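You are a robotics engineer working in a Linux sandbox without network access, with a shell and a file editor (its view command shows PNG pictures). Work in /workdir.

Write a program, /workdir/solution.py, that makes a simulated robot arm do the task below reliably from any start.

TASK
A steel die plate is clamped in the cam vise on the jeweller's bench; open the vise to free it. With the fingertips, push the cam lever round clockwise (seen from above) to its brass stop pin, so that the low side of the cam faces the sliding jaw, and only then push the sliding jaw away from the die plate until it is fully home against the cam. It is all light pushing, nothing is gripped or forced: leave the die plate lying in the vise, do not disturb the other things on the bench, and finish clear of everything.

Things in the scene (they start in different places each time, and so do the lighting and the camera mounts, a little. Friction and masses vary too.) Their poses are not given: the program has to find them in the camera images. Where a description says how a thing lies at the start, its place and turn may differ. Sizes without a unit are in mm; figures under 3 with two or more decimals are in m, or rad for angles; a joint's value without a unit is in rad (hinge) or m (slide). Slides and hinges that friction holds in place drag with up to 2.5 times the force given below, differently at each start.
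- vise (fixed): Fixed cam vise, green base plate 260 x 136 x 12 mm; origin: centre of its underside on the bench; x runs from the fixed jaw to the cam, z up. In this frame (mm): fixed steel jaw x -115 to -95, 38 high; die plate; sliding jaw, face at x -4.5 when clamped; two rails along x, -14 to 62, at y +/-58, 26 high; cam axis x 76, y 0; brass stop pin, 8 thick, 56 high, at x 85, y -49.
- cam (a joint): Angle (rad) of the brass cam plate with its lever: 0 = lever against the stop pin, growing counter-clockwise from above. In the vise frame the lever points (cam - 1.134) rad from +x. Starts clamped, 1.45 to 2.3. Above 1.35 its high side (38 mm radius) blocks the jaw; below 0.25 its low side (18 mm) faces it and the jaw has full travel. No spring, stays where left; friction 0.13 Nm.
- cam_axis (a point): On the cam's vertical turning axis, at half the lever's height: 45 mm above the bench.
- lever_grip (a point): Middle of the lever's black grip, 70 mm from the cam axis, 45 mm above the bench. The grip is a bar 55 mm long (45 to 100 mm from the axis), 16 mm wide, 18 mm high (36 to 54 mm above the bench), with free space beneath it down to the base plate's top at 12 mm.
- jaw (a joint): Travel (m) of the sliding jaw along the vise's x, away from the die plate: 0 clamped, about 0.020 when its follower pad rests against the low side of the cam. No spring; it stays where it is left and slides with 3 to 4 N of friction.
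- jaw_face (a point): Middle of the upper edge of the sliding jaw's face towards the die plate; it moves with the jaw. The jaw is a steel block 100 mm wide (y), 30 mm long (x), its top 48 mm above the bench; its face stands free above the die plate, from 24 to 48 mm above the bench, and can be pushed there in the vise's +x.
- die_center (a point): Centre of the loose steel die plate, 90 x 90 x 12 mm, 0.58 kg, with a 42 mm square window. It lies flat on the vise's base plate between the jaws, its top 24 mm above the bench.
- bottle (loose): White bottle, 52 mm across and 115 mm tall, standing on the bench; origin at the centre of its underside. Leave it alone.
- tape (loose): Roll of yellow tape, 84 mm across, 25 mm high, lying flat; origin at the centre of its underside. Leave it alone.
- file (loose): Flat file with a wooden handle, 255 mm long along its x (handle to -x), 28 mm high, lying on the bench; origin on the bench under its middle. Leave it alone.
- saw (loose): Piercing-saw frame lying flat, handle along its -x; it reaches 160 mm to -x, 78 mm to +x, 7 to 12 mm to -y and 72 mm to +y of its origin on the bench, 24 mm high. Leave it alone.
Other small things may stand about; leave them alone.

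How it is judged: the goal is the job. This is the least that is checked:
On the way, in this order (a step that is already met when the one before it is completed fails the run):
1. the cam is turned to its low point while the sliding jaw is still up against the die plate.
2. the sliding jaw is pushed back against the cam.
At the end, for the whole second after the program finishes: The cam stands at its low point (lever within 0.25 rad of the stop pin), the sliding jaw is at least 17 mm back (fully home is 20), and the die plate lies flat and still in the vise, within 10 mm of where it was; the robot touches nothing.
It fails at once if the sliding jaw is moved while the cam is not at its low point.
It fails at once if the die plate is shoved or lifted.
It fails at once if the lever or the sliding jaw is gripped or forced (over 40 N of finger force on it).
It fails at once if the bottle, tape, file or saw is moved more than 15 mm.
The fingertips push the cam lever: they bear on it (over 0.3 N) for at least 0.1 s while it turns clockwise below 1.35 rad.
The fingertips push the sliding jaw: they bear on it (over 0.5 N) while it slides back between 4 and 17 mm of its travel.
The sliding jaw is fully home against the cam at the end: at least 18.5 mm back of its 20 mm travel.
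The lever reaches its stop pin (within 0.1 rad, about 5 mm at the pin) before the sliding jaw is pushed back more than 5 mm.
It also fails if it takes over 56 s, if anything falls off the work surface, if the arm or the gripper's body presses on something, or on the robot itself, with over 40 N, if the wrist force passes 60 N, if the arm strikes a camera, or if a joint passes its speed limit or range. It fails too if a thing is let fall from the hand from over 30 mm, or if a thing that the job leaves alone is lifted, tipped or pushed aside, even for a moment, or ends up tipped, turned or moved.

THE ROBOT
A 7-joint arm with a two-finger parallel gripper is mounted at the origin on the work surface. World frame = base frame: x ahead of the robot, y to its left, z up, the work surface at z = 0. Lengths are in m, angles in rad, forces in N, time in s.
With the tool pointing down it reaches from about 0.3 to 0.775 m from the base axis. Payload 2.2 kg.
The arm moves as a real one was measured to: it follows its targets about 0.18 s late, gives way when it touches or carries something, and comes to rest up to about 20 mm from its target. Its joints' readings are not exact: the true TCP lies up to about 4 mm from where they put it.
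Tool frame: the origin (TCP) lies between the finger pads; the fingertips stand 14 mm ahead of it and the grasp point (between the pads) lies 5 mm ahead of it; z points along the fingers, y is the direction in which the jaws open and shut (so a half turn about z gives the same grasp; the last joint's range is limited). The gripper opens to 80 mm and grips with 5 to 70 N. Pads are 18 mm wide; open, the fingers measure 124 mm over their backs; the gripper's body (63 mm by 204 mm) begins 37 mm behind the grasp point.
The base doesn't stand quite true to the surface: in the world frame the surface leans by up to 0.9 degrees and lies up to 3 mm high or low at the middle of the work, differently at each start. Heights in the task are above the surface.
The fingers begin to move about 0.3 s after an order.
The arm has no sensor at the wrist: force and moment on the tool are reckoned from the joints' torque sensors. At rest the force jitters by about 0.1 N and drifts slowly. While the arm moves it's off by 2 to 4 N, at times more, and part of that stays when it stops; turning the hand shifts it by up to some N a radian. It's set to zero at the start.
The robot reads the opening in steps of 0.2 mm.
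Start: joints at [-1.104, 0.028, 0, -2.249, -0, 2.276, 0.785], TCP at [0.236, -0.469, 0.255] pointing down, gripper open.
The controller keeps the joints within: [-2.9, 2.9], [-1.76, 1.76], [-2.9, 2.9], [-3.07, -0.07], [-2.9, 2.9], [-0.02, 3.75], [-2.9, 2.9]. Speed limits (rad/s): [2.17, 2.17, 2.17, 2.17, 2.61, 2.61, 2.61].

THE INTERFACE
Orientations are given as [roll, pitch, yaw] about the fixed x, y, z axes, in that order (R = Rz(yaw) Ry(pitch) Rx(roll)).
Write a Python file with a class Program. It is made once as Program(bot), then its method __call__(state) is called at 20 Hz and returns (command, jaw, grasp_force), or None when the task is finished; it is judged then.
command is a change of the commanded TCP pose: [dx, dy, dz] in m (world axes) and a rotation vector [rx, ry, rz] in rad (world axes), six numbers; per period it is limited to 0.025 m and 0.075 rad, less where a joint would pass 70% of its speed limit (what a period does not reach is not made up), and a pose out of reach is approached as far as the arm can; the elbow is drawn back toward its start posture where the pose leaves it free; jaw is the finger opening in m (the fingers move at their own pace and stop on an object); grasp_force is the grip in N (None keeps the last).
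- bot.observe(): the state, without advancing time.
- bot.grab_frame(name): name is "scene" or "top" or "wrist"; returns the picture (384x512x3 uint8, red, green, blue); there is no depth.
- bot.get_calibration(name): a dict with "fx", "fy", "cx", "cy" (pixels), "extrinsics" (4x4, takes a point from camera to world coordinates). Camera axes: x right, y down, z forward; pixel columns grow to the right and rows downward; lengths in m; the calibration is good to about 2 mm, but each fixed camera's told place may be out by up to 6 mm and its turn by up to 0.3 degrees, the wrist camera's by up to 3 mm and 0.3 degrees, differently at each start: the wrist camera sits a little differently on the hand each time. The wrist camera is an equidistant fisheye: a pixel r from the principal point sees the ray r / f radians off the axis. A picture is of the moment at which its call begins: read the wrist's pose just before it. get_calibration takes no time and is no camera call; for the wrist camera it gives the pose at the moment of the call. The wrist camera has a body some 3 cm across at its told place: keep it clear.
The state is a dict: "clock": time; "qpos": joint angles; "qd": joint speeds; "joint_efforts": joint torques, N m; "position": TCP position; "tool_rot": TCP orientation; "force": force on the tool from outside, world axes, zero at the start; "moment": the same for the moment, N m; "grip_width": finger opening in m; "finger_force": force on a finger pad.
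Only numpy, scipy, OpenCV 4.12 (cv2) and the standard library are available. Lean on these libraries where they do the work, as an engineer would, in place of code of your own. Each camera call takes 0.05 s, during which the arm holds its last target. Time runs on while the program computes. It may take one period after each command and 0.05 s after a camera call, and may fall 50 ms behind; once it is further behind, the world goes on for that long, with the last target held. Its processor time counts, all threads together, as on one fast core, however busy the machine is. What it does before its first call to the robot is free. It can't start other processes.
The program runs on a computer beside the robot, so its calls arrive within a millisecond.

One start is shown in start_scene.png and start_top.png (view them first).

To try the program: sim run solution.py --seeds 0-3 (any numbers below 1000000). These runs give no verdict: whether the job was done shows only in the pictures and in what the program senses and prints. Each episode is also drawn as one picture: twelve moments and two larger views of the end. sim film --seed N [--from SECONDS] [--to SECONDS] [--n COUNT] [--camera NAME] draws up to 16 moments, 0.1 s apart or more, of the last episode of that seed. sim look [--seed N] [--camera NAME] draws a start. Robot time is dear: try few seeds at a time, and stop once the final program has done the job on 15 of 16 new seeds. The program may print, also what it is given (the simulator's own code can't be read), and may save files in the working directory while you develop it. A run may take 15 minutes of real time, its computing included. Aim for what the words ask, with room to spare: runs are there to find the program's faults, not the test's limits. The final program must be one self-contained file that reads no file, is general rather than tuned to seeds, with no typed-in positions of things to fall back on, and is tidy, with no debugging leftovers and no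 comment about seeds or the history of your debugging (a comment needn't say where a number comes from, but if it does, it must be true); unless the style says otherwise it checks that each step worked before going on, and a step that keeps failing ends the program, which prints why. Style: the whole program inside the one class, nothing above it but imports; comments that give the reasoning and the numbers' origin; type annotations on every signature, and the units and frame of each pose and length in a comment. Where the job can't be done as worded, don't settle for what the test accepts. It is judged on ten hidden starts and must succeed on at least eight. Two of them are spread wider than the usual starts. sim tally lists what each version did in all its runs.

View /workdir/start_scene.png

View /workdir/start_top.png

```bash
cd /workdir; ls -la; sim --help; sim run --help; sim look --help; sim film --help; nproc; python3 -c "import matplotlib, PIL"
```

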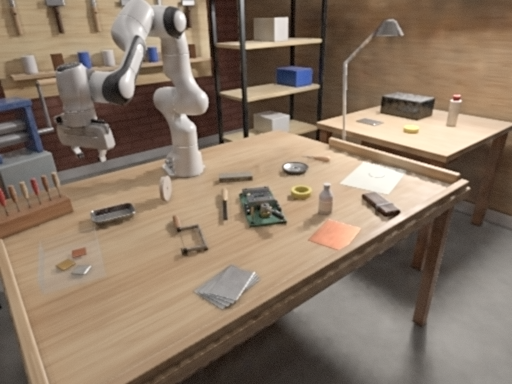

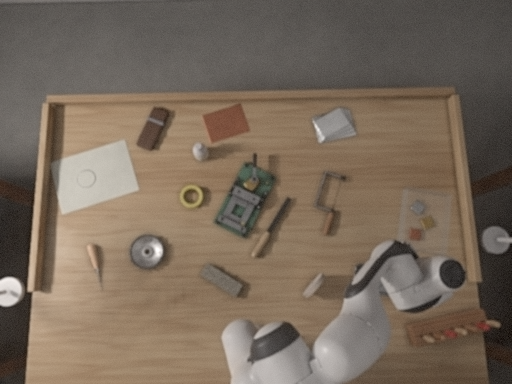

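```text
total 552
drwxr-xr-x  3 agent agent   4096 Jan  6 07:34 .
drwxr-xr-x 23 root  root    4096 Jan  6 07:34 ..
drwxr-xr-x  2 agent agent   4096 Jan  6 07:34 pics
-rw-r--r--  1 agent agent 275124 Jan  1  1970 start_scene.png
-rw-r--r--  1 agent agent 272534 Jan  1  1970 start_top.png
usage: sim [-h] {run,look,film,tally} ...

positional arguments:
  {run,look,film,tally}

options:
  -h, --help            show this help message and exit
usage: sim run [-h] [--seeds SEEDS] [--film] program

positional arguments:
  program

options:
  -h, --help     show this help message and exit
  --seeds SEEDS
  --film
usage: sim look [-h] [--seed SEED] [--camera CAMERA]

options:
  -h, --help       show this help message and exit
  --seed SEED
  --camera CAMERA
usage: sim film [-h] [--seed SEED] [--from START] [--to STOP] [--n N]
                [--camera CAMERA]

options:
  -h, --help       show this help message and exit
  --seed SEED
  --from START
  --to STOP
  --n N
  --camera CAMERA
4
Traceback (most recent call last):
  File "<string>", line 1, in <module>
    import matplotlib, PIL
ModuleNotFoundError: No module named 'matplotlib'
```

```bash
cd /workdir; for s in 1 2 3 4 5 6 7 8; do sim look --seed $s --camera top; done; sim look --seed 1 --camera wrist; ls pics; python3 -c "import cv2,scipy,numpy;print(cv2.__version__,scipy.__version__,numpy.__version__)"
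```

```text
picture: /workdir/pics/look_1.png
picture: /workdir/pics/look_2.png
picture: /workdir/pics/look_3.png
picture: /workdir/pics/look_4.png
picture: /workdir/pics/look_5.png
picture: /workdir/pics/look_6.png
picture: /workdir/pics/look_7.png
picture: /workdir/pics/look_8.png
picture: /workdir/pics/look_9.png
look_1.png
look_2.png
look_3.png
look_4.png
look_5.png
look_6.png
look_7.png
look_8.png
look_9.png
4.12.0 1.16.1 2.3.5
```

```bash
cd /workdir; python3 -c "
import cv2,numpy as np
ims=[cv2.imread(f'pics/look_{i}.png') for i in range(1,10)]
print([i.shape for i in ims])
ims=[cv2.resize(i,(512,384)) for i in ims]
cv2.imwrite('m.png',np.vstack([np.hstack(ims[i:i+3]) for i in (0,3,6)]))"
```

View /workdir/m.png

```text
[(384, 512, 3), (384, 512, 3), (384, 512, 3), (384, 512, 3), (384, 512, 3), (384, 512, 3), (384, 512, 3), (384, 512, 3), (384, 512, 3)]
```

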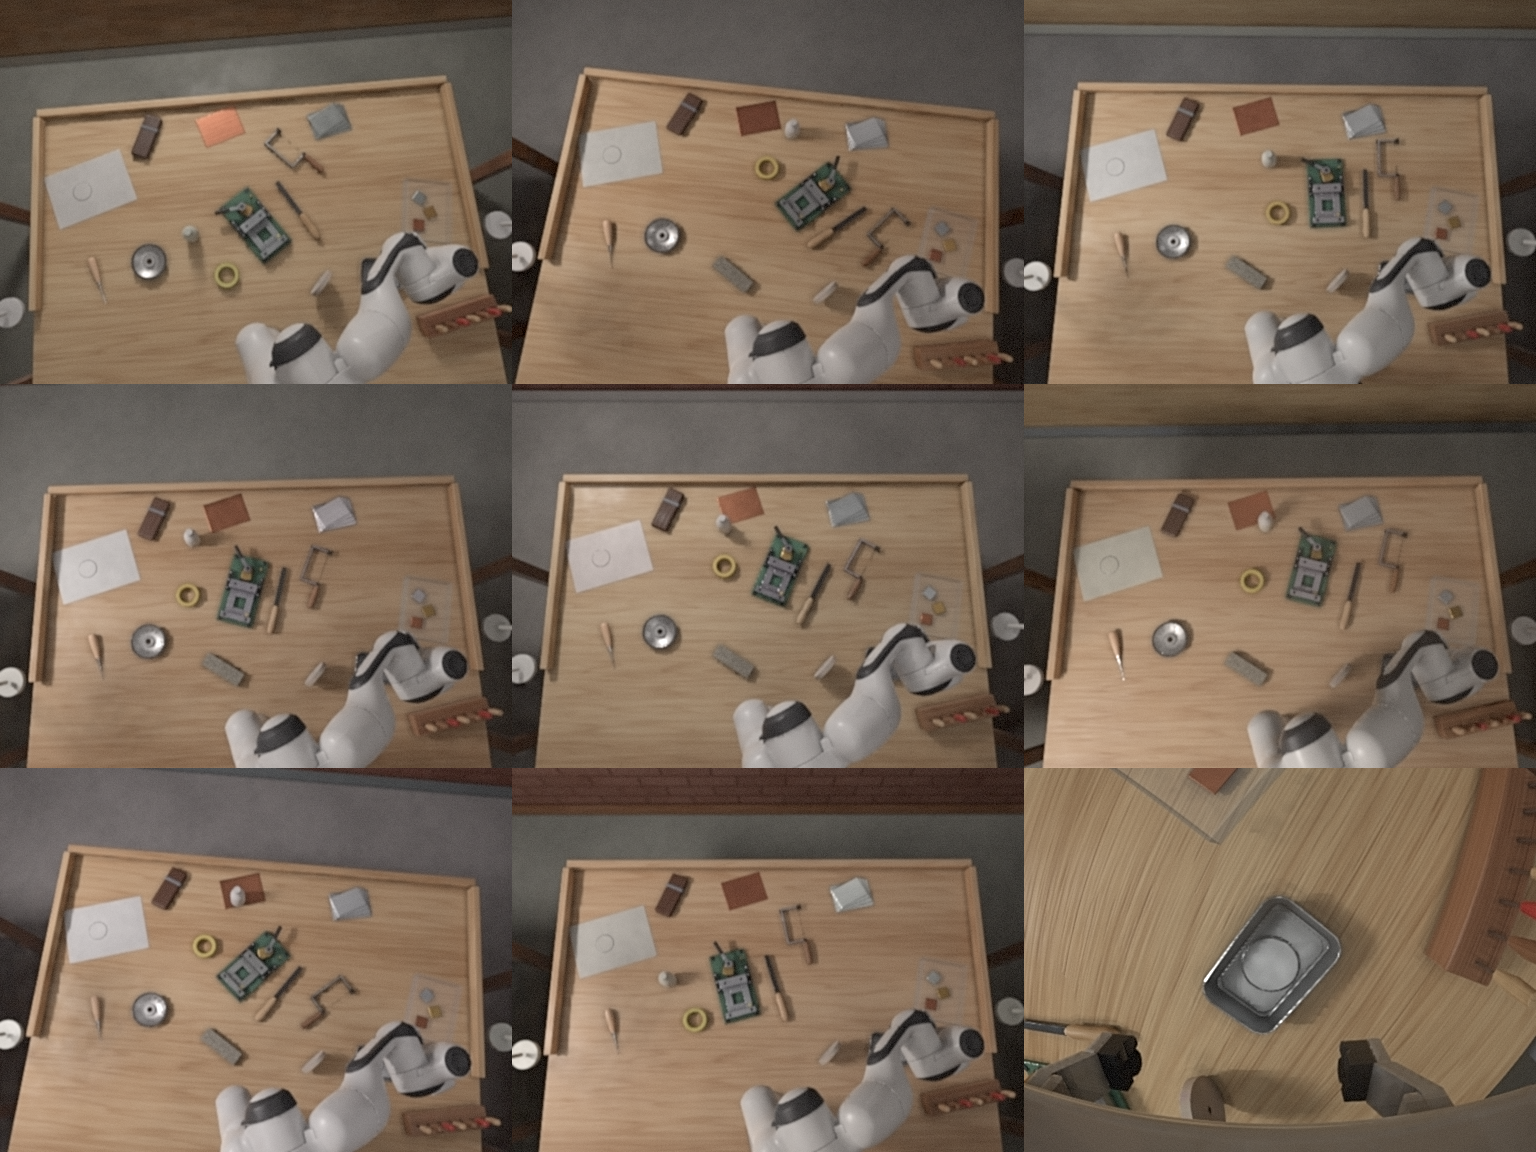

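```bash
cd /workdir; mkdir -p data; cat > explore.py <<'E'
import numpy as np, cv2, pickle, time
from scipy.spatial.transform import Rotation as Ro
class Program:
    def __init__(s,bot):
        s.bot=bot; s.log=[]; s.fr=[]; s.g=s.run(); s.jaw=0.0
    def __call__(s,st):
        s.st=st
        try: c=next(s.g)
        except StopIteration:
            pickle.dump((s.log,s.fr),open(f'data/ex_{int(time.time()*10)}.pkl','wb')); return None
        s.log.append((dict(st),s.p.copy(),s.R.as_matrix()))
        return c,s.jaw,20
    def shot(s,n):
        st=s.bot.observe(); c=s.bot.get_calibration(n); im=s.bot.grab_frame(n); s.fr.append((n,im,c,dict(st))); return im,c
    def move(s,p,R,T,hold):
        p0,R0=s.p.copy(),s.R; rv=(R*R0.inv()).as_rotvec(); n=int(T*20)
        for i in range(1,n+1):
            u=i/n; u=u*u*(3-2*u); q=p0+(p-p0)*u; Q=Ro.from_rotvec(rv*u)*R0
            c=np.r_[q-s.p,(Q*s.R.inv()).as_rotvec()]; s.p,s.R=q,Q; yield c
        for i in range(int(hold*20)): yield np.zeros(6)
        print(round(s.st['clock'],2),'err',np.round((s.st['position']-s.p)*1e3,1),np.round((Ro.from_euler('xyz',s.st['tool_rot'])*s.R.inv()).as_rotvec(),3),np.round(s.st['force'],1))
    def run(s):
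        print(s.st)
        s.p=np.array(s.st['position']); s.R=Ro.from_euler('xyz',s.st['tool_rot'])
        im,c=s.shot('top'); s.shot('scene'); _,cw=s.shot('wrist'); print(c,cw)
        h=cv2.cvtColor(cv2.GaussianBlur(im,(0,0),1),cv2.COLOR_RGB2HSV)
        m=((h[...,0]>45)&(h[...,0]<95)&(h[...,1]>70)).astype(np.uint8)
        n,l,stt,_=cv2.connectedComponentsWithStats(cv2.dilate(m,np.ones((9,9))))
        k=1+np.argmax(stt[1:,4]); v,u=np.nonzero((l==k)&(m>0))
        E=np.array(c['extrinsics']); d=np.c_[(u-c['cx'])/c['fx'],(v-c['cy'])/c['fy'],np.ones(len(u))]@E[:3,:3].T
        P=E[:3,3]+d*((0.012-E[2,3])/d[:,2])[:,None]
        (cx,cy),(w,hh),a=cv2.minAreaRect((P[:,:2]*1000).astype(np.float32))
        a=np.radians(a if w>hh else a+90); a=(a+np.pi/2)%np.pi-np.pi/2
        print(cx,cy,w,hh,a)
        C=np.array([cx/1e3,cy/1e3,0]); ex=np.array([np.cos(a),np.sin(a),0])
        R=lambda y:Ro.from_euler('xyz',[np.pi,0,y])
        yield from s.move(C-0.04*ex+[0,0,.22],R(a),3,1); s.shot('wrist')
        yield from s.move(C-0.02*ex+[0,0,.14],R(a),1,1); s.shot('wrist')
        yield from s.move(C+0.03*ex+[0,0,.10],R(a),1,1); s.shot('wrist')
        yield from s.move(C-0.03*ex+[0,0,.10],R(a),3,1); s.shot('wrist')
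E
sim run explore.py --seeds 1-2
```

```text
seed 1: stopped at 0.15 s: the program stopped with an error, or used up its computing time (0.15 s)
  peaks (forces smoothed over 0.04 s; joint_speed as a share of its limit): {'wrist_N': 0.04, 'joint_speed': 0.0}
  printed:
    Traceback (most recent call last):
      File "/workdir/explore.py", line 8, in __call__
        try: c=next(s.g)
               ~~~~^^^^^
      File "/workdir/explore.py", line 29, in run
        k=1+np.argmax(stt[1:,4]); v,u=np.nonzero((l==k)&(m>0))
            ~~~~~~~~~^^^^^^^^^^^
    ValueError: attempt to get argmax of an empty sequence
    {'clock': 0.0, 'qpos': array([-1.10409942e+00,  2.77925508e-02,  1.00512130e-04, -2.25243502e+00,
            6.44346413e-07,  2.27659888e+00,  7.85398986e-01]), 'qd': array([-0.0020457 , -0.00050435,  0.00258056,  0.00178792,  0.00144458,
            0.00184744,  0.00103217]), 'joint_efforts': array([ 3.35284807e-01, -2.93401383e+01,  3.57514214e-01,  2.15264696e+01,
            4.77965232e-01,  2.44304509e+00,  2.92937000e-02]), 'position': array([ 0.23563379, -0.4675792 ,  0.25312434]), 'tool_rot': array([-3.14158938,  0.00362869, -1.10400133]), 'force': array([0., 0., 0.]), 'moment': array([ 0.00360847, -0.00825602,  0.00244263]), 'finger_force': 0.0, 'grip_width': 0.08058499999999999}
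    {'fx': 413.00716710366544, 'fy': 413.00716710366544, 'cx': 254.55323835194034, 'cy': 192.14973444223415, 'extrinsics': array([[-9.06177932e-02, -9.76283640e-01,  1.96618079e-01,
             2.44945745e-01],
           [-9.95885639e-01,  8.87433065e-02, -1.83417544e-02,
             2.72690325e-02],
           [ 4.58216340e-04, -1.97471211e-01, -9.80308579e-01,
             1.49903665e+00],
           [ 0.00000000e+00,  0.00000000e+00,  0.00000000e+00,
             1.00000000e+00]])} {'fx': 297.3186396354542, 'fy': 297.3186396354542, 'cx': 258.15613800149976, 'cy': 191.17433965360095, 'extrinsics': array([[-8.92888152e-01, -4.26691263e-01, -1.43823898e-01,
             2.52143876e-01],
           [-4.50278283e-01,  8.45785803e-01,  2.86174499e-01,
            -5.34476530e-01],
           [-4.63947786e-04,  3.20282598e-01, -9.47321932e-01,
             3.31451056e-01],
           [ 0.00000000e+00,  0.00000000e+00,  0.00000000e+00,
             1.00000000e+00]])}
seed 2: stopped at 0.15 s: the program stopped with an error, or used up its computing time (0.15 s)
  peaks (forces smoothed over 0.04 s; joint_speed as a share of its limit): {'wrist_N': 0.06, 'joint_speed': 0.0}
  printed:
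    Traceback (most recent call last):
      File "/workdir/explore.py", line 8, in __call__
        try: c=next(s.g)
               ~~~~^^^^^
      File "/workdir/explore.py", line 29, in run
        k=1+np.argmax(stt[1:,4]); v,u=np.nonzero((l==k)&(m>0))
            ~~~~~~~~~^^^^^^^^^^^
    ValueError: attempt to get argmax of an empty sequence
    {'clock': 0.0, 'qpos': array([-1.10409609e+00,  2.77917292e-02,  1.02114794e-04, -2.25243407e+00,
           -2.16497045e-06,  2.27660286e+00,  7.85400605e-01]), 'qd': array([ 0.00145784,  0.00037448,  0.00167386, -0.00188079,  0.00094381,
            0.00111278,  0.00061524]), 'joint_efforts': array([-2.10063464e-01, -2.92721556e+01, -1.79215539e-01,  2.15557120e+01,
            4.82526913e-01,  2.44877264e+00,  2.50471147e-02]), 'position': array([ 0.23563642, -0.46757929,  0.25312552]), 'tool_rot': array([-3.14159147,  0.00362294, -1.1039962 ]), 'force': array([0., 0., 0.]), 'moment': array([ 0.00090878,  0.00474117, -0.00258222]), 'finger_force': 0.0, 'grip_width': 0.08058499999999999}
    {'fx': 413.00716710366544, 'fy': 413.00716710366544, 'cx': 254.55323835194034, 'cy': 192.14973444223415, 'extrinsics': array([[ 0.11366261, -0.97161405,  0.20747757,  0.22021077],
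           [-0.99346428, -0.10895053,  0.03403684, -0.01818965],
           [-0.01046588, -0.20999027, -0.97764746,  1.4951027 ],
           [ 0.        ,  0.        ,  0.        ,  1.        ]])} {'fx': 297.3186396354542, 'fy': 297.3186396354542, 'cx': 258.15613800149976, 'cy': 191.17433965360095, 'extrinsics': array([[-8.92887975e-01, -4.26691813e-01, -1.43823365e-01,
             2.52139489e-01],
           [-4.50278634e-01,  8.45786122e-01,  2.86173004e-01,
            -5.34473319e-01],
           [-4.63871753e-04,  3.20281023e-01, -9.47322464e-01,
             3.31457451e-01],
           [ 0.00000000e+00,  0.00000000e+00,  0.00000000e+00,
             1.00000000e+00]])}
2 run
```

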